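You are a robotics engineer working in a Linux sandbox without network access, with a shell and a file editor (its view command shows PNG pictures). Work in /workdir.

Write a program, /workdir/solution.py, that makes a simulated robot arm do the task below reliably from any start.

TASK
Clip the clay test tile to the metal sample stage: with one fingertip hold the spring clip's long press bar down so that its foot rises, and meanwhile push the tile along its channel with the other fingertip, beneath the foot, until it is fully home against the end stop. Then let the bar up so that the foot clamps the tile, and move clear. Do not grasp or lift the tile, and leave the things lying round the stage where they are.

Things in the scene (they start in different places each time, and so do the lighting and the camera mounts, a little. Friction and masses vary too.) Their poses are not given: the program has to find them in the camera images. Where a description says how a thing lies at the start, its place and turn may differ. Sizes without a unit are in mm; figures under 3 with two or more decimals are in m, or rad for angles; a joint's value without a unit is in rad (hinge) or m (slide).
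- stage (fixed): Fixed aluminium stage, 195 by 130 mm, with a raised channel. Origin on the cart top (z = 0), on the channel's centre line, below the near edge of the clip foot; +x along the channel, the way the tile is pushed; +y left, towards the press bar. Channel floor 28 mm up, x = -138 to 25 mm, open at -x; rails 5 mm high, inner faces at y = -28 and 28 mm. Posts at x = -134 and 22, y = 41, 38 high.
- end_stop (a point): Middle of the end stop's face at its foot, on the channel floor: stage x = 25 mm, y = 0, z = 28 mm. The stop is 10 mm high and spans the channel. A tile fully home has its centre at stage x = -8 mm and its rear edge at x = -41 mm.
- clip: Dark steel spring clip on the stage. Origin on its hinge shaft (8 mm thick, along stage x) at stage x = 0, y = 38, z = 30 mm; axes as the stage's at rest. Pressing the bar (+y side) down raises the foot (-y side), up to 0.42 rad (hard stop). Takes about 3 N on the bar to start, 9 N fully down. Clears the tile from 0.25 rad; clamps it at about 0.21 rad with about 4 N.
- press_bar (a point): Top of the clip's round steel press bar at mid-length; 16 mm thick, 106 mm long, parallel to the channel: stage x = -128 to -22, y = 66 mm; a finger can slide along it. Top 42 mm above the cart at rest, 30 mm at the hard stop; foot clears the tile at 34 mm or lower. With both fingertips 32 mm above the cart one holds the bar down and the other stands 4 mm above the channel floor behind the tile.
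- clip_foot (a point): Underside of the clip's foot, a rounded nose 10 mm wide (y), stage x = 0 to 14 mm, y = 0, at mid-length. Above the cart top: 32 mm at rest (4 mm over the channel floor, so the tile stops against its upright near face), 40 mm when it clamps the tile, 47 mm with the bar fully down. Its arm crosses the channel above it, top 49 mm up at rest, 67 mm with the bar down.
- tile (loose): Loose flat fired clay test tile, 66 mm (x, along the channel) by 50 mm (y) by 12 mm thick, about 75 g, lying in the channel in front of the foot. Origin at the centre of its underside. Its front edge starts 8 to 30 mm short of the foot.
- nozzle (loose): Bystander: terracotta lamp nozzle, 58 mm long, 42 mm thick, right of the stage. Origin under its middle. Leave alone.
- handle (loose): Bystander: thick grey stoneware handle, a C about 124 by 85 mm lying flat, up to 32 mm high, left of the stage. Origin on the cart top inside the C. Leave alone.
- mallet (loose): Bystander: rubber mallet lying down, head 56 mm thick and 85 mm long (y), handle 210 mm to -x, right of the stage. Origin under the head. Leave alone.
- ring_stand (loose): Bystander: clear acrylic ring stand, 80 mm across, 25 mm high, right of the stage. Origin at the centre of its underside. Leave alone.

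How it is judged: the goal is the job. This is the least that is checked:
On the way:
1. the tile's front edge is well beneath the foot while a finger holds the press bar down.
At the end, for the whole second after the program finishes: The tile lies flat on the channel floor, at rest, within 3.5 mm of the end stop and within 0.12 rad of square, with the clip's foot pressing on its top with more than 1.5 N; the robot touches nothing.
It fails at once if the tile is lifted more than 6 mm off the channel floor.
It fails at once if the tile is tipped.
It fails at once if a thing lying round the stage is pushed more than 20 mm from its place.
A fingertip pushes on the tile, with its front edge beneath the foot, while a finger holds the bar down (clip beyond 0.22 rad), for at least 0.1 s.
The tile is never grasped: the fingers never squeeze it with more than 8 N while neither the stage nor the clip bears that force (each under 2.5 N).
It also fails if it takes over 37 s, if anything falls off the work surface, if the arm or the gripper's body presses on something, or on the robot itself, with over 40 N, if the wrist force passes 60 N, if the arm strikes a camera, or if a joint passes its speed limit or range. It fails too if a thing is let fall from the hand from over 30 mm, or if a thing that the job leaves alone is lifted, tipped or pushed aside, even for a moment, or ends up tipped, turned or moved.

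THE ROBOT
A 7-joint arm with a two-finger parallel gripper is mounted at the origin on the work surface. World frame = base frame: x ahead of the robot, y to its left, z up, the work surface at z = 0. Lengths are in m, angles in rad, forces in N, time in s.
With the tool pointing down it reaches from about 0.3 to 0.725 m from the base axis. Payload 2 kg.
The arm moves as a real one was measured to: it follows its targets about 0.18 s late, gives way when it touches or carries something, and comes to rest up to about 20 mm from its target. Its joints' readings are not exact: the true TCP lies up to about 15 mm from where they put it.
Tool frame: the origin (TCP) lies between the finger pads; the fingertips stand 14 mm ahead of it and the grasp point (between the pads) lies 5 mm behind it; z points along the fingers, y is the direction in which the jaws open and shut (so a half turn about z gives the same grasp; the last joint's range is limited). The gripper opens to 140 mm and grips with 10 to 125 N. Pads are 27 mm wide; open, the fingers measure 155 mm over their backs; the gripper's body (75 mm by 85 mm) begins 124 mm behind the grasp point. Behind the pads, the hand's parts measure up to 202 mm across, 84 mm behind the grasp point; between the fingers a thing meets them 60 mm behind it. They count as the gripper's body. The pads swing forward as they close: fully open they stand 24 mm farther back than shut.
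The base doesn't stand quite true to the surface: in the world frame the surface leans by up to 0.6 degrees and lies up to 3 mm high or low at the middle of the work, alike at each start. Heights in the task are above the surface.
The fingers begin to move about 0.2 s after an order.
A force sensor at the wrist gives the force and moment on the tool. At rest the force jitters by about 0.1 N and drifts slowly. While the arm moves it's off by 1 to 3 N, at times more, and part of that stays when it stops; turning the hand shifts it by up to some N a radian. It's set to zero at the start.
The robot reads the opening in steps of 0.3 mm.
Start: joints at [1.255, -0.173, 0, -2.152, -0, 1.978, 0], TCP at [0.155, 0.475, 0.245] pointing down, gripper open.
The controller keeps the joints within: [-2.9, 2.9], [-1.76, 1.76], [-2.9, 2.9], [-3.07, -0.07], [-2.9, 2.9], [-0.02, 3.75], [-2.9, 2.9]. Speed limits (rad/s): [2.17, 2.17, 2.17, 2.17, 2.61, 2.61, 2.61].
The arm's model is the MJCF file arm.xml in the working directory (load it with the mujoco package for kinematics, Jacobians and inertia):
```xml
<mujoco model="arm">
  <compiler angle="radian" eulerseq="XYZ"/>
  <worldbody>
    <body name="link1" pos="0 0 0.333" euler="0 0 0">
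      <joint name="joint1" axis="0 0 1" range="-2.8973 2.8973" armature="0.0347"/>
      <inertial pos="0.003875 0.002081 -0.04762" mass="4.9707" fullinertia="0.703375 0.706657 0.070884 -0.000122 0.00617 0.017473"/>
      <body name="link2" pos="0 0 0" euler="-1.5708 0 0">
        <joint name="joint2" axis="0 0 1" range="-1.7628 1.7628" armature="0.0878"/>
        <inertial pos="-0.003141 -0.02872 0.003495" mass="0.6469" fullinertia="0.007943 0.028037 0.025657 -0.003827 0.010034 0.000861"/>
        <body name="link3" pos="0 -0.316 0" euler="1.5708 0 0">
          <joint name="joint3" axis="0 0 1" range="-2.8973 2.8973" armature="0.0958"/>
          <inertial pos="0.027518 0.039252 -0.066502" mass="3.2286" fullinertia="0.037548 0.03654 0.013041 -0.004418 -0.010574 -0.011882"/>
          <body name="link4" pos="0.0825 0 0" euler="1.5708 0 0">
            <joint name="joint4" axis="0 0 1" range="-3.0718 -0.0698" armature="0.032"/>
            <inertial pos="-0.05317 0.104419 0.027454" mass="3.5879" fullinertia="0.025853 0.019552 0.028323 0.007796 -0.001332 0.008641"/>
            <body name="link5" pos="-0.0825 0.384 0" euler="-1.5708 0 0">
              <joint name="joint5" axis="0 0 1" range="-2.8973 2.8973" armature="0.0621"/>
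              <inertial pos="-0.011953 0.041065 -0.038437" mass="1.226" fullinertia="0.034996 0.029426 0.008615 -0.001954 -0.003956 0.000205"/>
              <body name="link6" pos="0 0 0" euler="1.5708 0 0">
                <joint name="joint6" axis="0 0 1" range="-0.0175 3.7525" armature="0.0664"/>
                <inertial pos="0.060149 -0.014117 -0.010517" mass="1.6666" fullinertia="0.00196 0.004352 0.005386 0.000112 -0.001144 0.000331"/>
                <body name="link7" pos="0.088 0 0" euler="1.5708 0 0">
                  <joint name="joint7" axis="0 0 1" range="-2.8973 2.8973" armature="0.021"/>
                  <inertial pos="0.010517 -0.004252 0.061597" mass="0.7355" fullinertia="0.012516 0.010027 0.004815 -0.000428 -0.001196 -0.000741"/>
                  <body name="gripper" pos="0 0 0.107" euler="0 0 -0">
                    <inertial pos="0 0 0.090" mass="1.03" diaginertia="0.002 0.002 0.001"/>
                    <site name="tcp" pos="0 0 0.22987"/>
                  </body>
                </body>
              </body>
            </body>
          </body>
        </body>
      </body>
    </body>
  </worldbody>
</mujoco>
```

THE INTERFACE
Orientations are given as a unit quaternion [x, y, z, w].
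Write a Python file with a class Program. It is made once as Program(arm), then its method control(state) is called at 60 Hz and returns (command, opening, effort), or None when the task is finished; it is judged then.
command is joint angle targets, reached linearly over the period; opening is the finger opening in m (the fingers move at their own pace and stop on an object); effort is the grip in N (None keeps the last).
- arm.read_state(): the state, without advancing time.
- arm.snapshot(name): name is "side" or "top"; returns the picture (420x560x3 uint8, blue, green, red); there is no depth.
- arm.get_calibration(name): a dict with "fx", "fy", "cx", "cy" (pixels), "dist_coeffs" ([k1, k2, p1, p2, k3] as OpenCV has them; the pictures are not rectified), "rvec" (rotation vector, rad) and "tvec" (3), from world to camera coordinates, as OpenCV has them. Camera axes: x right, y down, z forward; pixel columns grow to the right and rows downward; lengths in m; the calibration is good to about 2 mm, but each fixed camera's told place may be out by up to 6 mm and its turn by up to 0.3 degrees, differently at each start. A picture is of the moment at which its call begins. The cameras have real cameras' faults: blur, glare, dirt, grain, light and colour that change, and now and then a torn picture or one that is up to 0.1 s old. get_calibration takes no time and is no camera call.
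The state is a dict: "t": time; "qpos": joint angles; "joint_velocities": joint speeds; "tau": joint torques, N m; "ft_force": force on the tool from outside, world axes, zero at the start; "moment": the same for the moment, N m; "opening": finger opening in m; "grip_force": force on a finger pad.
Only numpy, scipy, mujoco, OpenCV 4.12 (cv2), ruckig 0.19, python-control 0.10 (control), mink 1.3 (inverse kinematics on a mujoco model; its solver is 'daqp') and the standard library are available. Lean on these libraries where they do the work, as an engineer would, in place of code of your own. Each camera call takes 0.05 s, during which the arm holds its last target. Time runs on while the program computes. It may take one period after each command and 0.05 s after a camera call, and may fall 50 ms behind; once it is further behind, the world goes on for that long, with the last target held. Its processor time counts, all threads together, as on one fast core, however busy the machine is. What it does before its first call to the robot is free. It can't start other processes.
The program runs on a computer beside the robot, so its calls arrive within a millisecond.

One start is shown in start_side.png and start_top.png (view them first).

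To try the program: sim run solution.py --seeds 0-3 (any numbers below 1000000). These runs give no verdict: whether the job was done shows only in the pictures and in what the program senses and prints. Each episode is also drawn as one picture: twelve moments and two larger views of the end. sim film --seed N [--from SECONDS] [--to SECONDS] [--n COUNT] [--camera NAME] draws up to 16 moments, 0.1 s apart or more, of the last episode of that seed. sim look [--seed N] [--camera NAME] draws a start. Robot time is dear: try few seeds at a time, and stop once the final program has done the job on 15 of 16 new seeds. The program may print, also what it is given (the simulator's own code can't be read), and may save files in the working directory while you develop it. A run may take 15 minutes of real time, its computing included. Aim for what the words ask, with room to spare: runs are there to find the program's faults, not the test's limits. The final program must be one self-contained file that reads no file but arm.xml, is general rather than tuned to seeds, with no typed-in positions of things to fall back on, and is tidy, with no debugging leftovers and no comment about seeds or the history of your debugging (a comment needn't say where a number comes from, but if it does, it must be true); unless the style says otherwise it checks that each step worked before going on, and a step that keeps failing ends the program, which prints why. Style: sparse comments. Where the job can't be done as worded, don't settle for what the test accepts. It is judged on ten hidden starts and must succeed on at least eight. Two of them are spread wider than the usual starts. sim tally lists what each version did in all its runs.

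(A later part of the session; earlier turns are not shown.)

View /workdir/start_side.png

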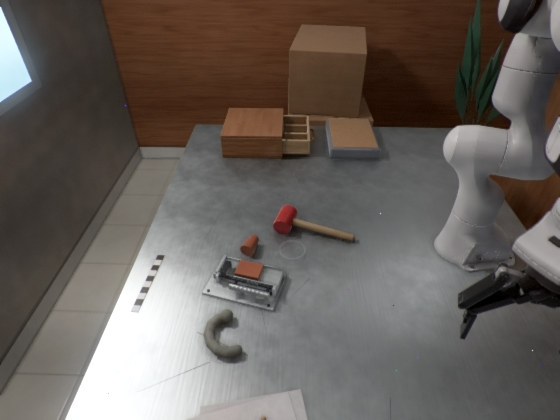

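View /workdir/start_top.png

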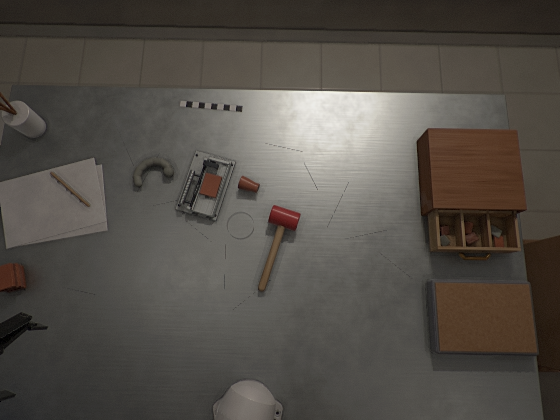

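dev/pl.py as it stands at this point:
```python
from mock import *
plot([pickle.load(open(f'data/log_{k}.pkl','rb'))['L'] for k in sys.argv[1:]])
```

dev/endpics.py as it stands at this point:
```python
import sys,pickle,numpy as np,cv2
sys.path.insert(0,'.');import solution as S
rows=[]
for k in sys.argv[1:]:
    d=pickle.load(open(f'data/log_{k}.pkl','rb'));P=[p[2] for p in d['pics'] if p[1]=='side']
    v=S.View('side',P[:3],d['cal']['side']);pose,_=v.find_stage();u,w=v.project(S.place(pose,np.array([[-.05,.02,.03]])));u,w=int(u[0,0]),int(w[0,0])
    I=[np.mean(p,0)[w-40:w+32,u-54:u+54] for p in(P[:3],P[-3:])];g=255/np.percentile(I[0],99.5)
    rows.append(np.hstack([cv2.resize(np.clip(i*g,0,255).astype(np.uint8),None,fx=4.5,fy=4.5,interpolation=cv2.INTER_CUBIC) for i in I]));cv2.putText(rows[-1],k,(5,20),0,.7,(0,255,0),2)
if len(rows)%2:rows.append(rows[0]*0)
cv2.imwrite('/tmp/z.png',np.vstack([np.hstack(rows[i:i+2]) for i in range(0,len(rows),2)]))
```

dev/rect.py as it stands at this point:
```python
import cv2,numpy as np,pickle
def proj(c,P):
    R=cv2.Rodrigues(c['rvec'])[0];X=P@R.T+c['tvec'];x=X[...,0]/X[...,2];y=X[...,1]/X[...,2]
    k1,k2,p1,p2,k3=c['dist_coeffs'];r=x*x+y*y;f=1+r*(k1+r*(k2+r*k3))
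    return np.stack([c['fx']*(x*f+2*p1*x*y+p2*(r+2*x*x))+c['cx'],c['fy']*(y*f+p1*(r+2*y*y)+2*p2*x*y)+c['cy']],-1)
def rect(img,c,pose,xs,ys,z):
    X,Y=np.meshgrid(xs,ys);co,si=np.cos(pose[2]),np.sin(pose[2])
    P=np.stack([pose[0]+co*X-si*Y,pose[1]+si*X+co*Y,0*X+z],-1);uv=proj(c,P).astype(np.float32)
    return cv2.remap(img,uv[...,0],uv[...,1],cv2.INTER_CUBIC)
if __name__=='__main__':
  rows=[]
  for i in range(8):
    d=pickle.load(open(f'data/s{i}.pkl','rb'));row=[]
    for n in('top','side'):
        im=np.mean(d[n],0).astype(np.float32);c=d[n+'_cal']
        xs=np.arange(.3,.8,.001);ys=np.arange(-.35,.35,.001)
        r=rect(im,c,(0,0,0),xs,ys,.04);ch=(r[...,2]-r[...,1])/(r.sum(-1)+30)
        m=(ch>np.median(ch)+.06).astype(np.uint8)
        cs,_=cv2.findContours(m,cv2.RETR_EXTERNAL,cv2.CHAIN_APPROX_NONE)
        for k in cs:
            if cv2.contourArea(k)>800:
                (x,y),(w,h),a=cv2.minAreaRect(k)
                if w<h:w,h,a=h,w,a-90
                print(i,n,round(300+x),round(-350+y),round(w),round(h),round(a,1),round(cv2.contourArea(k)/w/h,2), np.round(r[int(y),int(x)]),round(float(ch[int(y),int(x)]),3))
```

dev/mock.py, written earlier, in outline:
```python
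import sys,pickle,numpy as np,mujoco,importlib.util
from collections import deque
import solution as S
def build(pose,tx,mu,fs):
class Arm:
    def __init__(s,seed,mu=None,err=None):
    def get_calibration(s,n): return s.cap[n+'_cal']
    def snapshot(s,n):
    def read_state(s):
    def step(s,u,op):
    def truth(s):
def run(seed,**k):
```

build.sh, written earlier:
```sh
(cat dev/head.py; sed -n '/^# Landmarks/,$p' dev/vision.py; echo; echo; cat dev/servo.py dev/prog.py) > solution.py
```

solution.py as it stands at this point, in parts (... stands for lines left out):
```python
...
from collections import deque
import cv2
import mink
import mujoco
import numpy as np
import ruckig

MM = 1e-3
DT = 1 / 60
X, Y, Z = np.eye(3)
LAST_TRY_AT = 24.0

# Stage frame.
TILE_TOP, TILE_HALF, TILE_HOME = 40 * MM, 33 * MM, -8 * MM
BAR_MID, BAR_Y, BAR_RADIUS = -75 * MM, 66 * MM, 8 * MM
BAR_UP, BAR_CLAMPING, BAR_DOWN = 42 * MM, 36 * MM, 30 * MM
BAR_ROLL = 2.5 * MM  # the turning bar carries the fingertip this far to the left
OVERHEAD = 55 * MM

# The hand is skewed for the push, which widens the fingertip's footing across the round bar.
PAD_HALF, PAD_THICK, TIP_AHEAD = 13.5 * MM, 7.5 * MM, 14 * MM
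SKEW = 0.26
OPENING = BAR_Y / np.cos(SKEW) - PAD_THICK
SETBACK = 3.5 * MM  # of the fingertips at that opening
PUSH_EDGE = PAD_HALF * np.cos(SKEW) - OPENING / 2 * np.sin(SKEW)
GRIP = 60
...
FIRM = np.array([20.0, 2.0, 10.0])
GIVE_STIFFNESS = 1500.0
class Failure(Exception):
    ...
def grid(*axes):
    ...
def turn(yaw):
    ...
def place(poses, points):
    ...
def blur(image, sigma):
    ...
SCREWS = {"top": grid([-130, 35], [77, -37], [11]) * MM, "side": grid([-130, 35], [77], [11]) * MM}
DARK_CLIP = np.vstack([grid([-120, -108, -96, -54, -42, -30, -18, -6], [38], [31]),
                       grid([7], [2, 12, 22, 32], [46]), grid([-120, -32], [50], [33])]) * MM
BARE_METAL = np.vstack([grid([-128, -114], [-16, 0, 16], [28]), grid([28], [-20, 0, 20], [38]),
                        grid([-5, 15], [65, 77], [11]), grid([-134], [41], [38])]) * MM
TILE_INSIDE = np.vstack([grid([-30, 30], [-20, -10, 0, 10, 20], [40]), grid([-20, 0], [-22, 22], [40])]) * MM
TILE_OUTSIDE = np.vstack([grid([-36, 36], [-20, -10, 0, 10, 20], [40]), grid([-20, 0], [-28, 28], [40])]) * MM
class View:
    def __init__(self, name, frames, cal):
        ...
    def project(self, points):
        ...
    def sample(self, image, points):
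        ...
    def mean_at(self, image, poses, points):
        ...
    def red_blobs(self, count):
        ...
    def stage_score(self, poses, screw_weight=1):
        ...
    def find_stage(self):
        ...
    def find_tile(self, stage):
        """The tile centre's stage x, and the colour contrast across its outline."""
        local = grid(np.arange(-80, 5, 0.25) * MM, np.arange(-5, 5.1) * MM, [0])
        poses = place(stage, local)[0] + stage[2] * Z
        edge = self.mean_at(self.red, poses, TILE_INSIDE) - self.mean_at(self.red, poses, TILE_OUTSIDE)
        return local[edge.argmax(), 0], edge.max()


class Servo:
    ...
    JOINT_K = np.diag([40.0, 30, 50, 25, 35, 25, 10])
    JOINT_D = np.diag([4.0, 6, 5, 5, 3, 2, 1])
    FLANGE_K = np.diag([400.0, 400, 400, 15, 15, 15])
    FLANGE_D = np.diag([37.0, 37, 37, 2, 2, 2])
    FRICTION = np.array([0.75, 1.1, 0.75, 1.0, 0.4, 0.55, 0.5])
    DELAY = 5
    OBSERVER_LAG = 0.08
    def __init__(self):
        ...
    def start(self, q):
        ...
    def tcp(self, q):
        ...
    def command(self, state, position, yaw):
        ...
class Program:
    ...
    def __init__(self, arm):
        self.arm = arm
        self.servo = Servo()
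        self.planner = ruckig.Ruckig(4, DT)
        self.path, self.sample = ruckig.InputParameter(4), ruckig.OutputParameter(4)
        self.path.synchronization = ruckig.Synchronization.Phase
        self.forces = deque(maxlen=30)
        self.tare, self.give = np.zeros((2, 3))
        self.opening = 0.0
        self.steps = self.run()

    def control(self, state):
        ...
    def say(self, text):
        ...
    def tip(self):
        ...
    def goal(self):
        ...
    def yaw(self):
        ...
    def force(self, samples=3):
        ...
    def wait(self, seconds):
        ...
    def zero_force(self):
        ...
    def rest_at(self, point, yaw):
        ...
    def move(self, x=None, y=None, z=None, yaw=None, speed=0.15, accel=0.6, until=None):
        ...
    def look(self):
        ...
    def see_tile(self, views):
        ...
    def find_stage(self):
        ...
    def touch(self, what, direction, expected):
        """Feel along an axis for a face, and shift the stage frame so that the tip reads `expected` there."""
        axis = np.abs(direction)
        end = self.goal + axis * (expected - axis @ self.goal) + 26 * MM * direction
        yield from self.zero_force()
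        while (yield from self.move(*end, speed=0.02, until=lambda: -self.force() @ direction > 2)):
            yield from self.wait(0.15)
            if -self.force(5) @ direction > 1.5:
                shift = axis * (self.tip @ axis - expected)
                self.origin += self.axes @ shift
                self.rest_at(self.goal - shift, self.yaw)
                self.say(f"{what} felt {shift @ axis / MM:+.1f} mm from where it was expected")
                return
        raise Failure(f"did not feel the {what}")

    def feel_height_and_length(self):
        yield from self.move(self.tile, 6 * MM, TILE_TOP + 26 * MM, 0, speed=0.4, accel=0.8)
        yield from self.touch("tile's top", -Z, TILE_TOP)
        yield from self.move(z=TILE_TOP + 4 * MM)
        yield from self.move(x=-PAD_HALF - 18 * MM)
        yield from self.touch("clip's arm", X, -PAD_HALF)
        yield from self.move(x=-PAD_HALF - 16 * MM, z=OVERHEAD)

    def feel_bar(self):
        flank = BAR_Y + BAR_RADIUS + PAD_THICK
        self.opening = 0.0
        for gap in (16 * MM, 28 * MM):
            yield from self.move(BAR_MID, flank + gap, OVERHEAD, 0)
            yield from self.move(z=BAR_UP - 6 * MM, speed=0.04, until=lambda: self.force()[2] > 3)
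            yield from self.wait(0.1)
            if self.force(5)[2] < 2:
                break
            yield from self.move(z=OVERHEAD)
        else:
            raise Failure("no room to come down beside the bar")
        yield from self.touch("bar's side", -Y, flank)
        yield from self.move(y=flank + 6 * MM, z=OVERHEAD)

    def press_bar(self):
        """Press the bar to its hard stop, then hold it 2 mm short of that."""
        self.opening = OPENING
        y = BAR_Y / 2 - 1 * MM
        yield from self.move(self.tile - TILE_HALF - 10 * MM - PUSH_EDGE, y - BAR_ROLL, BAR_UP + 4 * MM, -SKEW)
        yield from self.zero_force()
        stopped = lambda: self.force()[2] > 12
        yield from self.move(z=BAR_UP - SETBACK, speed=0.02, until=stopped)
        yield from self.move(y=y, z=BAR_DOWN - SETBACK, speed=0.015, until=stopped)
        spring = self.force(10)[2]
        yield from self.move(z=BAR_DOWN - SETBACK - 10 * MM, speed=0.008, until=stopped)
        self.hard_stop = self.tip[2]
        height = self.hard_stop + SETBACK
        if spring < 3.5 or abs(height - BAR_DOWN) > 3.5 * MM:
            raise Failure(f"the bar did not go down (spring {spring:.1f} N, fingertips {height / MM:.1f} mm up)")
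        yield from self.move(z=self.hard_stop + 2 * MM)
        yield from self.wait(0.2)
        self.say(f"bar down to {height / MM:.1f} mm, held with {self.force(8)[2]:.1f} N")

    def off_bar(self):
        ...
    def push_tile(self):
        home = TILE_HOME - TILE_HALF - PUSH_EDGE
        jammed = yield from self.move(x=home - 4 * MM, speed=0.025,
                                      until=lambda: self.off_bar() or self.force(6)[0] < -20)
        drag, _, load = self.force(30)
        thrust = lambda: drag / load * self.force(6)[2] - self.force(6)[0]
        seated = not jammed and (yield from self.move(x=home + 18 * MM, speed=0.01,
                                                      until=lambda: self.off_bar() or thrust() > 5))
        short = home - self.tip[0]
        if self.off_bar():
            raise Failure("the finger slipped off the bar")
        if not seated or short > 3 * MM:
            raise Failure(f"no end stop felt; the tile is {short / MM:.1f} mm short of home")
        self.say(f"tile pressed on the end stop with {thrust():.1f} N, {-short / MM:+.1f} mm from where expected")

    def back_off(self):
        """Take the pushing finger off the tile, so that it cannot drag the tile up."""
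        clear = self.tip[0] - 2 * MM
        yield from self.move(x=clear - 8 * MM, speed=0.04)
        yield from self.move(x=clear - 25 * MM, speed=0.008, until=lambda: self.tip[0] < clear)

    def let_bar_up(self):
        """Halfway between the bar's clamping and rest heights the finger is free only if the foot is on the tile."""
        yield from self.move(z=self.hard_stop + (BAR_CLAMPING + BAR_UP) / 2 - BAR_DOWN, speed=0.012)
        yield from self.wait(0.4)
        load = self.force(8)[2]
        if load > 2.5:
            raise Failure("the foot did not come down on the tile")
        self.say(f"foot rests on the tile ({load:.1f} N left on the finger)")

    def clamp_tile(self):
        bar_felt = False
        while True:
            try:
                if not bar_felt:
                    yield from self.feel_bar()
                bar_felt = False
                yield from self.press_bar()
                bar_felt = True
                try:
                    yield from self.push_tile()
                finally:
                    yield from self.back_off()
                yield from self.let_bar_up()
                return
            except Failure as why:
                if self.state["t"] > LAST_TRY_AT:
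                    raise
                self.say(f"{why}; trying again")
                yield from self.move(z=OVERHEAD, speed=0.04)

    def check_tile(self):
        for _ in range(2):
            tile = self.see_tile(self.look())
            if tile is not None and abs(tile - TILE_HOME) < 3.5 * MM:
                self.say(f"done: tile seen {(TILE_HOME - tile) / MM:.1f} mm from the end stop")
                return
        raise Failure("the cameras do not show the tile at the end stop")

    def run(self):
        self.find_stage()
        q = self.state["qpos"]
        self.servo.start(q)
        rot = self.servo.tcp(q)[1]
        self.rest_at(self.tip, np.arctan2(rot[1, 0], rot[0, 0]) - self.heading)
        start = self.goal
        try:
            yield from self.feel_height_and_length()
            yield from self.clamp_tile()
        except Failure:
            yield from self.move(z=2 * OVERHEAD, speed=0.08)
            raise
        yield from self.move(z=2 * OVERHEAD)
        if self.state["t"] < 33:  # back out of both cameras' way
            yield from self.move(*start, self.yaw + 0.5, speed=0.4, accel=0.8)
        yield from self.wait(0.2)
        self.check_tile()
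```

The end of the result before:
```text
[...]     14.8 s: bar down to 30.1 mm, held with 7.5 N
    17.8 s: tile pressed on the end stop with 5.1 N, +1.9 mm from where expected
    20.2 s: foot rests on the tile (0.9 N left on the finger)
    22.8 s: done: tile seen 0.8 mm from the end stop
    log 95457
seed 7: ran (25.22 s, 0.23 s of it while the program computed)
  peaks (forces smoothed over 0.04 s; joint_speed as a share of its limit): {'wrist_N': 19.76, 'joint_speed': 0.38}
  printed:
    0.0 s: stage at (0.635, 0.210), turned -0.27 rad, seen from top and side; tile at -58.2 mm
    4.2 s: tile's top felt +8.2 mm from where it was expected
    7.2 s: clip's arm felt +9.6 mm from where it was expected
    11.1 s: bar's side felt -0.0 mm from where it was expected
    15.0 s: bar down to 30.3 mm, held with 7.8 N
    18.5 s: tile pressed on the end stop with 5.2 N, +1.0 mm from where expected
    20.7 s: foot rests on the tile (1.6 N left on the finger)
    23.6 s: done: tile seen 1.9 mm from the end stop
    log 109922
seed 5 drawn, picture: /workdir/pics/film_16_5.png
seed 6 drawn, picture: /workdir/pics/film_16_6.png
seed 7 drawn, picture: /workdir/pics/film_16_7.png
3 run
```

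```bash
cd /workdir; python dev/pl.py 25109 95457 109922; python dev/endpics.py 25109 95457 109922
cat > dev/fin.py <<'E'
from rect import *
import sys;sys.path.insert(0,'.');import solution as S
I=[]
for k in sys.argv[1:]:
    d=pickle.load(open(f'data/log_{k}.pkl','rb'));col=[]
    for n in('top','side'):
        P=[p[2] for p in d['pics'] if p[1]==n];v=S.View(n,P[:3],d['cal'][n]);p,s=v.find_stage();w=S.View(n,P[-3:],d['cal'][n]);print(k,n,round(s,2),np.round(v.find_tile(p),4),np.round(w.find_tile(p),4))
        r=rect(np.mean(P[-3:],0).astype(np.float32),d['cal'][n],p,np.arange(-.07,.05,.00025),np.arange(.05,-.045,-.00025),.04);r=np.clip(r/np.percentile(r,99)*255,0,255).astype(np.uint8)
        for x in(-41,25): cv2.line(r,((x+70)*4,0),((x+70)*4,400),(0,255,0))
        col.append(r)
    I.append(np.vstack(col))
cv2.imwrite('/tmp/f.png',np.hstack(I))
E
python dev/fin.py 25109 95457 109922
```

View /tmp/p.png

View /tmp/f.png

```text
25109 top 1.95 [-0.0632  0.1225] [-0.0095  0.096 ]
25109 side 1.79 [-0.0625  0.0648] [-0.0095  0.064 ]
95457 top 2.16 [-0.0408  0.1584] [-0.0092  0.1486]
95457 side 2.05 [-0.041   0.1213] [-0.008  0.108]
109922 top 2.2 [-0.058   0.1431] [-0.01    0.1298]
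109922 side 1.94 [-0.0585  0.1018] [-0.0098  0.0809]
```

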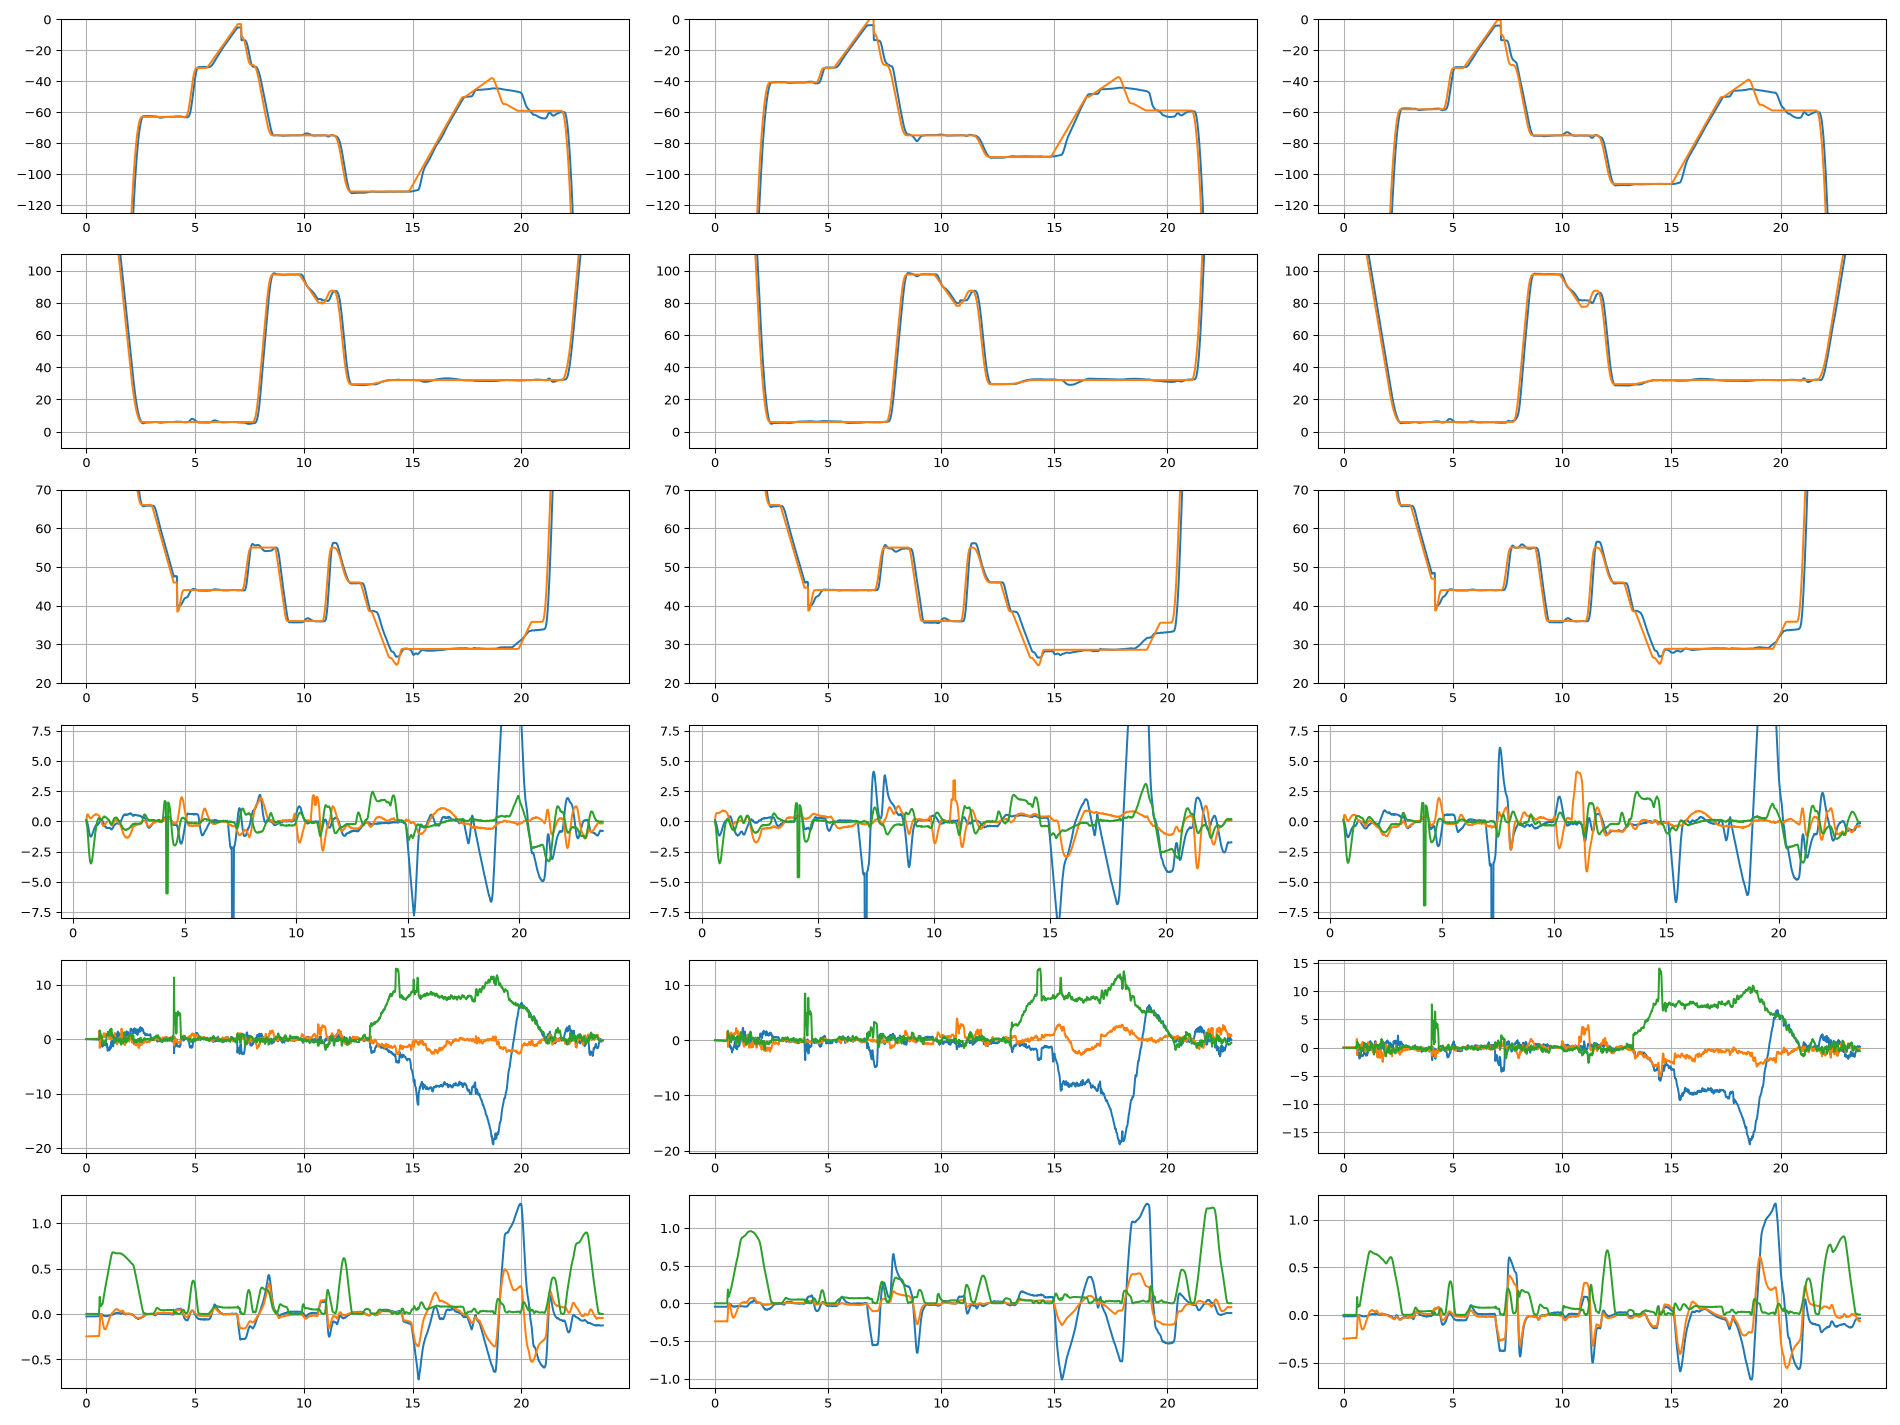

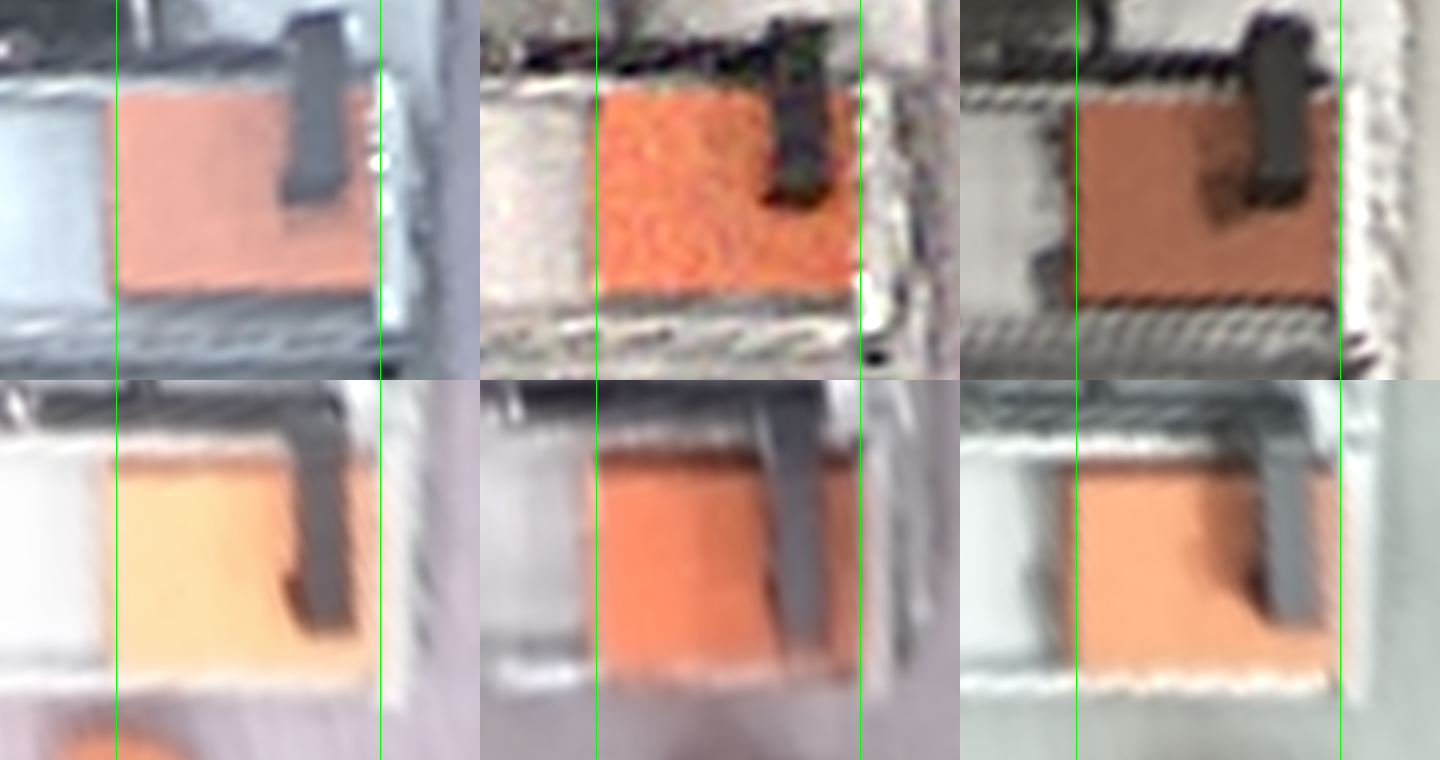

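```bash
cd /workdir; python - <<'E'
import pickle,numpy as np
L=pickle.load(open('data/log_25109.pkl','rb'))['L'];print(np.round(L[60::60][:,[0,16,17]],4).T)
s=open('solution.py').read()
def rep(a,b):
    global s
    assert s.count(a)==1,a
    s=s.replace(a,b)
rep("LAST_TRY_AT = 24.0\n","TIME_LIMIT = 37.0\n")
rep("TILE_TOP, TILE_HALF, TILE_HOME = 40 * MM, 33 * MM, -8 * MM\n","FLOOR, TILE_TOP, TILE_HALF, TILE_HOME = 28 * MM, 40 * MM, 33 * MM, -8 * MM\n")
rep("BAR_UP, BAR_CLAMPING, BAR_DOWN = 42 * MM, 36 * MM, 30 * MM","BAR_UP, BAR_DOWN = 42 * MM, 30 * MM")
rep("""        edge = self.mean_at(self.red, poses, TILE_INSIDE) - self.mean_at(self.red, poses, TILE_OUTSIDE)
""","""        inside, outside = TILE_INSIDE.copy(), TILE_OUTSIDE.copy()
        eye = -self.rot.T @ self.cal["tvec"]
        if (eye - poses[-1]) @ turn(stage[2])[:, 0] < -TILE_HALF:  # the tile's rear face is in view
            inside[:5, 2] = outside[:5, 2] = FLOOR
        edge = self.mean_at(self.red, poses, inside) - self.mean_at(self.red, poses, outside)
""")
rep("""        yield from self.move(self.tile, 6 * MM,""","""        yield from self.move(self.tile, 10 * MM,""")
rep("self.opening = 0.0\n        self.steps","self.opening = 1 * MM\n        self.steps")
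rep("speed=0.02, until=lambda: -self.force() @","speed=0.018, until=lambda: -self.force() @")
rep("""        y = BAR_Y / 2 - 1 * MM
""","""        y = BAR_Y / 2
""")
a=s.index("    def let_bar_up");b=s.index("    def check_tile")
s=s[:a]+'''    def let_bar_up(self):
        """With the foot on the tile, the bar leaves the finger well below its rest height."""
        yield from self.move(z=BAR_UP + 6 * MM, speed=0.012, until=lambda: self.force(5)[2] < 1.5)
        height = BAR_DOWN + self.tip[2] - self.hard_stop
        if height > BAR_UP - 2 * MM:
            raise Failure("the foot did not come down on the tile")
        self.say(f"foot rests on the tile; the bar left the finger at {height / MM:.1f} mm")

    def attempt(self):
        if self.hard_stop is None:
            yield from self.feel_bar()
        yield from self.press_bar()
        yield from self.push_tile()
        yield from self.back_off()
        yield from self.let_bar_up()

    def clamp_tile(self):
        try:
            yield from self.attempt()
        except Failure as why:
            self.say(f"{why}; trying again")
            yield from self.back_off()
            yield from self.move(z=OVERHEAD, speed=0.05)
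            yield from self.attempt()

'''+s[b:]
rep("""        self.hard_stop = self.tip[2]
        height = self.hard_stop + SETBACK
""","""        height = self.tip[2] + SETBACK
""")
rep("""        yield from self.move(z=self.hard_stop + 2 * MM)
""","""        self.hard_stop = self.tip[2]
        yield from self.move(z=self.hard_stop + 2 * MM)
""")
rep("        self.steps = self.run()","        self.hard_stop = None\n        self.steps = self.run()")
rep("""        except Failure:
            yield from self.move(z=2""","""        except Failure:
            yield from self.back_off()
            yield from self.move(z=2""")
rep('if self.state["t"] < 33:','if self.state["t"] < TIME_LIMIT - 5:')
rep("short > 3 * MM","short > 2.5 * MM")
open('solution.py','w').write(s)
E
sh dev/build.sh; python dev/fin.py 25109 95457 109922
cat > dev/stress.py <<'E'
from mock import *
print('--- large errors, high friction');run(1,mu=1.4,err=[.014,.016,-.012,.02]);run(6,mu=.25,err=[-.012,-.016,.016,-.02]);run(7,mu=1.2,err=[0,.02,0,0])
print('--- first bar touch falsified by 16 mm')
B=S.Program
class P(B):
    n=0
    def feel_bar(s):
        yield from B.feel_bar(s)
        if s.n==0: s.n=1;s.origin+=s.axes@[0,.016,0];s.rest_at(s.goal-[0,.016,0],s.yaw)
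S.Program=P;L1=run(2)
print('--- first push reported as failed')
class P(B):
    n=0
    def push_tile(s):
        yield from B.push_tile(s)
        if s.n==0: s.n=1;raise S.Failure('injected')
S.Program=P;L2=run(5)
print('--- no push')
class P(B):
    def push_tile(s): yield from s.move(x=-.085,speed=.025)
S.Program=P;L3=run(5)
plot([L1,L2,L3])
E
python dev/stress.py
```

```text
[[ 1.5167  2.5167  3.5167  4.5167  5.5167  6.5167  7.5167  8.5167  9.5167
  10.5167 11.5167 12.5167 13.5167 14.5167 15.5167 16.5167 17.5167 18.5167
  19.5167 20.5167 21.5167 22.5167 23.5167]
 [ 0.      0.      0.      0.      0.      0.      0.      0.      0.
   0.     -0.      0.0608  0.0608  0.0608  0.0608  0.0608  0.0608  0.0608
   0.0608  0.0608  0.0608  0.0608  0.0608]
 [ 0.      0.      0.      0.      0.      0.      0.      0.      0.
   0.      0.      0.      2.0555  3.8352  4.2006  3.9213  3.9856  7.2228
   4.6272  1.6918  0.      0.      0.    ]]
25109 top 1.95 [-0.062  0.119] [-0.0088  0.0932]
25109 side 1.79 [-0.0615  0.0617] [-0.0088  0.064 ]
95457 top 2.16 [-0.0408  0.1589] [-0.008   0.1427]
95457 side 2.05 [-0.0398  0.1128] [-0.0075  0.1002]
109922 top 2.2 [-0.0568  0.1368] [-0.0088  0.123 ]
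109922 side 1.94 [-0.0562  0.1009] [-0.0078  0.089 ]
--- large errors, high friction
seed 1 err [ 14.  16. -12.  20.] mu 1.40
0.0 s: stage at (0.639, 0.077), turned 0.45 rad, seen from top and side; tile at -55.6 mm
3.3 s: tile's top felt +19.9 mm from where it was expected
7.1 s: clip's arm felt +19.3 mm from where it was expected
10.3 s: bar's side felt +13.2 mm from where it was expected
14.2 s: bar down to 30.2 mm, held with 8.2 N
17.7 s: tile pressed on the end stop with 5.1 N, +0.3 mm from where expected
19.9 s: foot rests on the tile; the bar left the finger at 35.4 mm
23.0 s: stopped: the cameras do not show the tile at the end stop
t 23.6 truth [  -8.07   -0.09   33.94  241.14 -275.98  599.76  232.59]
seed 6 err [-12. -16.  16. -20.] mu 0.25
0.0 s: stage at (0.538, 0.031), turned -0.13 rad, seen from top and side; tile at -40.3 mm
5.5 s: tile's top felt -20.2 mm from where it was expected
7.4 s: clip's arm felt -11.6 mm from where it was expected
12.3 s: bar's side felt -20.7 mm from where it was expected
16.3 s: bar down to 30.2 mm, held with 8.4 N
19.1 s: tile pressed on the end stop with 5.1 N, +1.0 mm from where expected
20.7 s: foot rests on the tile; the bar left the finger at 35.3 mm
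23.3 s: stopped: the cameras do not show the tile at the end stop
t 23.9 truth [  -8.01   -0.1    33.94  241.15 -436.07  432.43  232.52]
seed 7 err [ 0. 20.  0.  0.] mu 1.20
0.0 s: stage at (0.635, 0.210), turned -0.27 rad, seen from top and side; tile at -56.6 mm
4.6 s: tile's top felt -0.1 mm from where it was expected
6.8 s: clip's arm felt -6.6 mm from where it was expected
12.1 s: bar's side felt +17.8 mm from where it was expected
16.0 s: bar down to 30.1 mm, held with 8.3 N
19.5 s: tile pressed on the end stop with 5.1 N, +0.2 mm from where expected
21.6 s: foot rests on the tile; the bar left the finger at 35.6 mm
24.5 s: stopped: the cameras do not show the tile at the end stop
t 25.1 truth [  -8.18   -1.15   33.94  241.1  -540.21  162.6   232.46]
--- first bar touch falsified by 16 mm
seed 2 err [-5.72 -4.84  9.43 -8.16] mu 0.78
0.0 s: stage at (0.607, -0.019), turned -0.41 rad, seen from top and side; tile at -48.7 mm
5.2 s: tile's top felt -8.3 mm from where it was expected
7.6 s: clip's arm felt -2.9 mm from where it was expected
12.0 s: bar's side felt -10.3 mm from where it was expected
16.0 s: the bar did not go down (spring 0.5 N, fingertips 28.0 mm up); trying again
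21.9 s: bar's side felt -16.0 mm from where it was expected
25.8 s: bar down to 30.1 mm, held with 7.6 N
29.0 s: tile pressed on the end stop with 5.1 N, +0.5 mm from where expected
30.9 s: foot rests on the tile; the bar left the finger at 35.5 mm
34.0 s: stopped: the cameras do not show the tile at the end stop
t 34.6 truth [  -8.06   -0.05   33.94  241.15 -616.69  310.49  232.61]
--- first push reported as failed
seed 5 err [ 7.32  7.39  0.46 -4.28] mu 0.34
0.0 s: stage at (0.596, 0.177), turned -0.21 rad, seen from top and side; tile at -61.7 mm
4.7 s: tile's top felt -4.4 mm from where it was expected
7.8 s: clip's arm felt +5.6 mm from where it was expected
11.2 s: bar's side felt +8.1 mm from where it was expected
15.1 s: bar down to 30.2 mm, held with 8.0 N
18.7 s: tile pressed on the end stop with 5.2 N, +0.2 mm from where expected
18.7 s: injected; trying again
23.7 s: bar down to 30.2 mm, held with 7.8 N
27.3 s: tile pressed on the end stop with 5.2 N, +0.2 mm from where expected
28.9 s: foot rests on the tile; the bar left the finger at 35.3 mm
31.7 s: stopped: the cameras do not show the tile at the end stop
t 32.3 truth [  -8.01    0.2    33.94  241.16 -503.57  227.73  232.47]
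--- no push
seed 5 err [ 7.32  7.39  0.46 -4.28] mu 0.34
0.0 s: stage at (0.596, 0.177), turned -0.21 rad, seen from top and side; tile at -61.7 mm
4.7 s: tile's top felt -4.4 mm from where it was expected
7.8 s: clip's arm felt +5.6 mm from where it was expected
11.2 s: bar's side felt +8.1 mm from where it was expected
15.1 s: bar down to 30.2 mm, held with 8.0 N
17.9 s: the foot did not come down on the tile; trying again
21.9 s: bar down to 30.2 mm, held with 7.7 N
26.3 s: stopped: the foot did not come down on the tile
t 26.3 truth [-46.76  -0.06  33.99  -0.63 -99.68  65.89 113.9 ]
```

```bash
cd /workdir; sed -i 's/self.opening = 1 \* MM/self.opening = 0.0/' solution.py; sed -n '1,45p;135,460p' solution.py; sim run solution.py --seeds 100-103
```

```text
"""Clip the test tile to the sample stage.

The cameras find the stage, three light touches tie it to the arm's own readings, then one
fingertip slides along the press bar, holding it down, while the other pushes the tile home.
"""
from collections import deque

import cv2
import mink
import mujoco
import numpy as np
import ruckig

MM = 1e-3
DT = 1 / 60
X, Y, Z = np.eye(3)
TIME_LIMIT = 37.0

# Stage frame.
FLOOR, TILE_TOP, TILE_HALF, TILE_HOME = 28 * MM, 40 * MM, 33 * MM, -8 * MM
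BAR_MID, BAR_Y, BAR_RADIUS = -75 * MM, 66 * MM, 8 * MM
BAR_UP, BAR_DOWN = 42 * MM, 30 * MM
BAR_ROLL = 2.5 * MM  # the turning bar carries the fingertip this far to the left
OVERHEAD = 55 * MM

# The hand is skewed for the push, which widens the fingertip's footing across the round bar.
PAD_HALF, PAD_THICK, TIP_AHEAD = 13.5 * MM, 7.5 * MM, 14 * MM
SKEW = 0.26
OPENING = BAR_Y / np.cos(SKEW) - PAD_THICK
SETBACK = 3.5 * MM  # of the fingertips at that opening
PUSH_EDGE = PAD_HALF * np.cos(SKEW) - OPENING / 2 * np.sin(SKEW)
GRIP = 60

# Beyond these forces (stage x, y, z) the hand gives way like a spring.
FIRM = np.array([20.0, 2.0, 10.0])
GIVE_STIFFNESS = 1500.0


class Failure(Exception):
    pass


def grid(*axes):
    return np.stack(np.meshgrid(*axes, indexing="ij"), -1).reshape(-1, len(axes)).astype(float)

        return local[edge.argmax(), 0], edge.max()


class Servo:
    """Makes the soft arm track a TCP path: model feed-forward plus a disturbance observer."""

    # The arm's own impedance law, delay and friction, fitted to logged free motion.
    JOINT_K = np.diag([40.0, 30, 50, 25, 35, 25, 10])
    JOINT_D = np.diag([4.0, 6, 5, 5, 3, 2, 1])
    FLANGE_K = np.diag([400.0, 400, 400, 15, 15, 15])
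    FLANGE_D = np.diag([37.0, 37, 37, 2, 2, 2])
    FRICTION = np.array([0.75, 1.1, 0.75, 1.0, 0.4, 0.55, 0.5])
    DELAY = 5
    OBSERVER_LAG = 0.08

    def __init__(self):
        self.model = mujoco.MjModel.from_xml_path("arm.xml")
        self.real = mink.Configuration(self.model)
        self.plan = mink.Configuration(self.model)
        self.reach = mink.FrameTask("tcp", "site", position_cost=1.0, orientation_cost=1.0)
        self.posture = mink.PostureTask(self.model, cost=[0, 0, 0.1, 0, 0, 0, 0])
        self.posture.set_target(np.zeros(7))

    def start(self, q):
        self.plan.update(q)
        self.speed, self.last_v, self.slip, self.load = np.zeros((4, 7))
        self.sent = deque([(q, np.zeros(7))] * self.DELAY, self.DELAY)

    def tcp(self, q):
        self.real.update(q)
        pose = self.real.get_transform_frame_to_world("tcp", "site")
        return pose.translation(), pose.rotation().as_matrix()

    def command(self, state, position, yaw):
        q, v = state["qpos"], state["joint_velocities"]
        self.real.update(q)
        jac, inertia = np.zeros((6, 7)), self.real.get_inertia_matrix()
        mujoco.mj_jacBody(self.model, self.real.data, jac[:3], jac[3:], self.model.body("gripper").id)
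        stiffness = self.JOINT_K + jac.T @ self.FLANGE_K @ jac
        damping = self.JOINT_D + jac.T @ self.FLANGE_D @ jac

        target, friction = self.sent[0]
        load = stiffness @ (target - q) - damping @ v - inertia @ (v - self.last_v) / DT - friction
        self.load += (load - self.load) * DT / self.OBSERVER_LAG
        self.last_v = v

        down = mink.SO3.from_rpy_radians(np.pi, 0, yaw)
        self.reach.set_target(mink.SE3.from_rotation_and_translation(down, position))
        speed = mink.solve_ik(self.plan, [self.reach, self.posture], DT, "daqp", damping=1e-6)
        speed /= max(1, np.abs(speed).max() / 1.6)
        self.plan.integrate_inplace(speed, DT)
        accel = np.clip((speed - self.speed) / DT, -5, 5)
        self.speed = speed
        self.slip = np.clip(self.slip + speed * DT / 5e-4, -1, 1)
        friction = self.FRICTION * self.slip

        torque = inertia @ accel + damping @ speed + friction + self.load
        target = self.plan.q + np.linalg.solve(stiffness, torque)
        target = np.clip(target, *(self.model.jnt_range + [0.05, -0.05]).T)
        self.sent.append((target, friction))
        return target


class Program:
    """Paths are (x, y, z, yaw) of the point between the shut fingertips, in the stage frame."""

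    def __init__(self, arm):
        self.arm = arm
        self.servo = Servo()
        self.planner = ruckig.Ruckig(4, DT)
        self.path, self.sample = ruckig.InputParameter(4), ruckig.OutputParameter(4)
        self.path.synchronization = ruckig.Synchronization.Phase
        self.forces = deque(maxlen=30)
        self.tare, self.give = np.zeros((2, 3))
        self.opening = 0.0
        self.hard_stop = None
        self.steps = self.run()

    def control(self, state):
        self.state = state
        self.forces.append(state["ft_force"])
        try:
            next(self.steps)
        except StopIteration:
            return None
        except Failure as why:
            self.say(f"stopped: {why}")
            return None
        force = self.force(8)
        self.give += ((force - np.clip(force, -FIRM, FIRM)) / GIVE_STIFFNESS - self.give) * DT / 0.1
        tcp = self.origin + self.axes @ (self.goal + self.give) + TIP_AHEAD * Z
        return self.servo.command(state, tcp, self.heading + self.yaw), self.opening, GRIP

    def say(self, text):
        print(f"{self.state['t']:.1f} s: {text}")

    @property
    def tip(self):
        tcp, rot = self.servo.tcp(self.state["qpos"])
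        return self.axes.T @ (tcp + TIP_AHEAD * rot[:, 2] - self.origin)

    @property
    def goal(self):
        return np.array(self.path.current_position[:3])

    @property
    def yaw(self):
        return self.path.current_position[3]

    def force(self, samples=3):
        return self.axes.T @ (np.mean(list(self.forces)[-samples:], 0) - self.tare)

    def wait(self, seconds):
        for _ in range(round(seconds / DT)):
            yield

    def zero_force(self):
        yield from self.wait(0.35)
        self.tare = np.mean(list(self.forces)[-10:], 0)

    def rest_at(self, point, yaw):
        self.path.current_position = [*point, yaw]
        self.path.current_velocity = self.path.current_acceleration = [0.0] * 4

    def move(self, x=None, y=None, z=None, yaw=None, speed=0.15, accel=0.6, until=None):
        """Straight move in the given coordinates; returns True if `until` cut it short."""
        path = self.path
        path.target_position = [a if b is None else b for a, b in zip(path.current_position, (x, y, z, yaw))]
        path.max_velocity = [speed] * 3 + [1.0]
        path.max_acceleration = [accel] * 3 + [2.0]
        path.max_jerk = [8 * accel] * 3 + [16.0]
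        result = ruckig.Result.Working
        while result == ruckig.Result.Working:
            if until and until():
                self.rest_at(self.goal, self.yaw)
                return True
            result = self.planner.update(path, self.sample)
            self.sample.pass_to_input(path)
            yield
        return False

    def look(self):
        return {name: View(name, [self.arm.snapshot(name) for _ in range(3)], self.arm.get_calibration(name))
                for name in SCREWS}

    def see_tile(self, views):
        places, contrast = np.array([views[name].find_tile(pose) for name, pose in self.fits.items()]).T
        if contrast.max() < 0.025:
            return None
        return np.average(places, weights=np.maximum(contrast, 0) ** 2)

    def find_stage(self):
        for _ in range(3):
            views = self.look()
            fits = {name: view.find_stage() for name, view in views.items()}
            best, score = max(fits.values(), key=lambda fit: fit[1])
            self.fits = {name: pose for name, (pose, _) in fits.items()
                         if np.all(np.abs(pose - best) < [20 * MM, 20 * MM, 0.05])}
            self.tile = self.see_tile(views)
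            if score > 1.1 and self.tile is not None:
                break
        else:
            raise Failure("the cameras do not show the stage with the tile in it")
        x, y, self.heading = np.mean(list(self.fits.values()), 0)
        self.origin, self.axes = np.array([x, y, 0]), turn(self.heading)
        self.say(f"stage at ({x:.3f}, {y:.3f}), turned {self.heading:.2f} rad, seen from {' and '.join(self.fits)}; "
                 f"tile at {self.tile / MM:.1f} mm")

    def touch(self, what, direction, expected):
        """Feel along an axis for a face, and shift the stage frame so that the tip reads `expected` there."""
        axis = np.abs(direction)
        end = self.goal + axis * (expected - axis @ self.goal) + 26 * MM * direction
        yield from self.zero_force()
        while (yield from self.move(*end, speed=0.018, until=lambda: -self.force() @ direction > 2)):
            yield from self.wait(0.15)
            if -self.force(5) @ direction > 1.5:
                shift = axis * (self.tip @ axis - expected)
                self.origin += self.axes @ shift
                self.rest_at(self.goal - shift, self.yaw)
                self.say(f"{what} felt {shift @ axis / MM:+.1f} mm from where it was expected")
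                return
        raise Failure(f"did not feel the {what}")

    def feel_height_and_length(self):
        yield from self.move(self.tile, 10 * MM, TILE_TOP + 26 * MM, 0, speed=0.4, accel=0.8)
        yield from self.touch("tile's top", -Z, TILE_TOP)
        yield from self.move(z=TILE_TOP + 4 * MM)
        yield from self.move(x=-PAD_HALF - 18 * MM)
        yield from self.touch("clip's arm", X, -PAD_HALF)
        yield from self.move(x=-PAD_HALF - 16 * MM, z=OVERHEAD)

    def feel_bar(self):
        flank = BAR_Y + BAR_RADIUS + PAD_THICK
        self.opening = 0.0
        for gap in (16 * MM, 28 * MM):
            yield from self.move(BAR_MID, flank + gap, OVERHEAD, 0)
            yield from self.move(z=BAR_UP - 6 * MM, speed=0.04, until=lambda: self.force()[2] > 3)
            yield from self.wait(0.1)
            if self.force(5)[2] < 2:
                break
            yield from self.move(z=OVERHEAD)
        else:
            raise Failure("no room to come down beside the bar")
        yield from self.touch("bar's side", -Y, flank)
        yield from self.move(y=flank + 6 * MM, z=OVERHEAD)

    def press_bar(self):
        """Press the bar to its hard stop, then hold it 2 mm short of that."""
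        self.opening = OPENING
        y = BAR_Y / 2
        yield from self.move(self.tile - TILE_HALF - 10 * MM - PUSH_EDGE, y - BAR_ROLL, BAR_UP + 4 * MM, -SKEW)
        yield from self.zero_force()
        stopped = lambda: self.force()[2] > 12
        yield from self.move(z=BAR_UP - SETBACK, speed=0.02, until=stopped)
        yield from self.move(y=y, z=BAR_DOWN - SETBACK, speed=0.015, until=stopped)
        spring = self.force(10)[2]
        yield from self.move(z=BAR_DOWN - SETBACK - 10 * MM, speed=0.008, until=stopped)
        height = self.tip[2] + SETBACK
        if spring < 3.5 or abs(height - BAR_DOWN) > 3.5 * MM:
            raise Failure(f"the bar did not go down (spring {spring:.1f} N, fingertips {height / MM:.1f} mm up)")
        self.hard_stop = self.tip[2]
        yield from self.move(z=self.hard_stop + 2 * MM)
        yield from self.wait(0.2)
        self.say(f"bar down to {height / MM:.1f} mm, held with {self.force(8)[2]:.1f} N")

    def off_bar(self):
        return self.force(15)[2] < 3 or abs(self.tip[1] - self.goal[1]) > 8 * MM

    def push_tile(self):
        home = TILE_HOME - TILE_HALF - PUSH_EDGE
        jammed = yield from self.move(x=home - 4 * MM, speed=0.025,
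                                      until=lambda: self.off_bar() or self.force(6)[0] < -20)
        drag, _, load = self.force(30)
        thrust = lambda: drag / load * self.force(6)[2] - self.force(6)[0]
        seated = not jammed and (yield from self.move(x=home + 18 * MM, speed=0.01,
                                                      until=lambda: self.off_bar() or thrust() > 5))
        short = home - self.tip[0]
        if self.off_bar():
            raise Failure("the finger slipped off the bar")
        if not seated or short > 2.5 * MM:
            raise Failure(f"no end stop felt; the tile is {short / MM:.1f} mm short of home")
        self.say(f"tile pressed on the end stop with {thrust():.1f} N, {-short / MM:+.1f} mm from where expected")

    def back_off(self):
        """Take the pushing finger off the tile, so that it cannot drag the tile up."""
        clear = self.tip[0] - 2 * MM
        yield from self.move(x=clear - 8 * MM, speed=0.04)
        yield from self.move(x=clear - 25 * MM, speed=0.008, until=lambda: self.tip[0] < clear)

    def let_bar_up(self):
        """With the foot on the tile, the bar leaves the finger well below its rest height."""
        yield from self.move(z=BAR_UP + 6 * MM, speed=0.012, until=lambda: self.force(5)[2] < 1.5)
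        height = BAR_DOWN + self.tip[2] - self.hard_stop
        if height > BAR_UP - 2 * MM:
            raise Failure("the foot did not come down on the tile")
        self.say(f"foot rests on the tile; the bar left the finger at {height / MM:.1f} mm")

    def attempt(self):
        if self.hard_stop is None:
            yield from self.feel_bar()
        yield from self.press_bar()
        yield from self.push_tile()
        yield from self.back_off()
        yield from self.let_bar_up()

    def clamp_tile(self):
        try:
            yield from self.attempt()
        except Failure as why:
            self.say(f"{why}; trying again")
            yield from self.back_off()
            yield from self.move(z=OVERHEAD, speed=0.05)
            yield from self.attempt()

    def check_tile(self):
        for _ in range(2):
            tile = self.see_tile(self.look())
            if tile is not None and abs(tile - TILE_HOME) < 3.5 * MM:
                self.say(f"done: tile seen {(TILE_HOME - tile) / MM:.1f} mm from the end stop")
                return
        raise Failure("the cameras do not show the tile at the end stop")

    def run(self):
        self.find_stage()
        q = self.state["qpos"]
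        self.servo.start(q)
        rot = self.servo.tcp(q)[1]
        self.rest_at(self.tip, np.arctan2(rot[1, 0], rot[0, 0]) - self.heading)
        start = self.goal
        try:
            yield from self.feel_height_and_length()
            yield from self.clamp_tile()
        except Failure:
            yield from self.back_off()
            yield from self.move(z=2 * OVERHEAD, speed=0.08)
            raise
        yield from self.move(z=2 * OVERHEAD)
        if self.state["t"] < TIME_LIMIT - 5:  # back out of both cameras' way
            yield from self.move(*start, self.yaw + 0.5, speed=0.4, accel=0.8)
        yield from self.wait(0.2)
        self.check_tile()
seed 100: ran (24.4 s, 0.17 s of it while the program computed)
  peaks (forces smoothed over 0.04 s; joint_speed as a share of its limit): {'wrist_N': 20.06, 'joint_speed': 0.41}
  printed:
    0.0 s: stage at (0.609, 0.054), turned -0.46 rad, seen from top and side; tile at -40.4 mm
    4.5 s: tile's top felt +7.0 mm from where it was expected
    7.4 s: clip's arm felt +8.1 mm from where it was expected
    11.1 s: bar's side felt +3.2 mm from where it was expected
    15.0 s: bar down to 30.5 mm, held with 7.7 N
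    17.9 s: tile pressed on the end stop with 5.2 N, +1.1 mm from where expected
    19.8 s: foot rests on the tile; the bar left the finger at 36.7 mm
    22.8 s: done: tile seen 0.1 mm from the end stop
seed 101: ran (25.92 s, 0.17 s of it while the program computed)
  peaks (forces smoothed over 0.04 s; joint_speed as a share of its limit): {'wrist_N': 22.88, 'joint_speed': 0.53}
  printed:
    0.0 s: stage at (0.668, -0.050), turned 0.09 rad, seen from top and side; tile at -55.7 mm
    4.2 s: tile's top felt +6.6 mm from where it was expected
    7.2 s: clip's arm felt +6.5 mm from where it was expected
    11.3 s: bar's side felt -4.3 mm from where it was expected
    15.5 s: bar down to 29.4 mm, held with 7.9 N
    19.2 s: tile pressed on the end stop with 5.1 N, +1.8 mm from where expected
    21.3 s: foot rests on the tile; the bar left the finger at 36.8 mm
    24.3 s: done: tile seen 0.5 mm from the end stop
seed 102: ran (24.85 s, 0.15 s of it while the program computed)
  peaks (forces smoothed over 0.04 s; joint_speed as a share of its limit): {'wrist_N': 23.24, 'joint_speed': 0.65}
  printed:
    0.0 s: stage at (0.510, -0.078), turned -0.20 rad, seen from top and side; tile at -47.4 mm
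    4.3 s: tile's top felt +5.1 mm from where it was expected
    7.2 s: clip's arm felt +4.5 mm from where it was expected
    11.0 s: bar's side felt -1.4 mm from where it was expected
    15.0 s: bar down to 29.9 mm, held with 7.7 N
    18.3 s: tile pressed on the end stop with 5.0 N, +1.9 mm from where expected
    20.4 s: foot rests on the tile; the bar left the finger at 36.8 mm
    23.2 s: done: tile seen -0.4 mm from the end stop
seed 103: ran (25.97 s, 0.15 s of it while the program computed)
  peaks (forces smoothed over 0.04 s; joint_speed as a share of its limit): {'wrist_N': 21.82, 'joint_speed': 0.5}
  printed:
    0.0 s: stage at (0.552, -0.094), turned 0.36 rad, seen from top and side; tile at -43.8 mm
    4.5 s: tile's top felt +5.2 mm from where it was expected
    7.2 s: clip's arm felt +2.8 mm from where it was expected
    11.9 s: bar's side felt -15.9 mm from where it was expected
    15.9 s: bar down to 29.3 mm, held with 7.6 N
    19.1 s: tile pressed on the end stop with 5.1 N, +1.9 mm from where expected
    21.1 s: foot rests on the tile; the bar left the finger at 36.4 mm
    24.4 s: done: tile seen 1.1 mm from the end stop
seed 100 drawn, picture: /workdir/pics/film_20_100.png
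seed 101 drawn, picture: /workdir/pics/film_20_101.png
seed 102 drawn, picture: /workdir/pics/film_20_102.png
seed 103 drawn, picture: /workdir/pics/film_20_103.png
4 run
```

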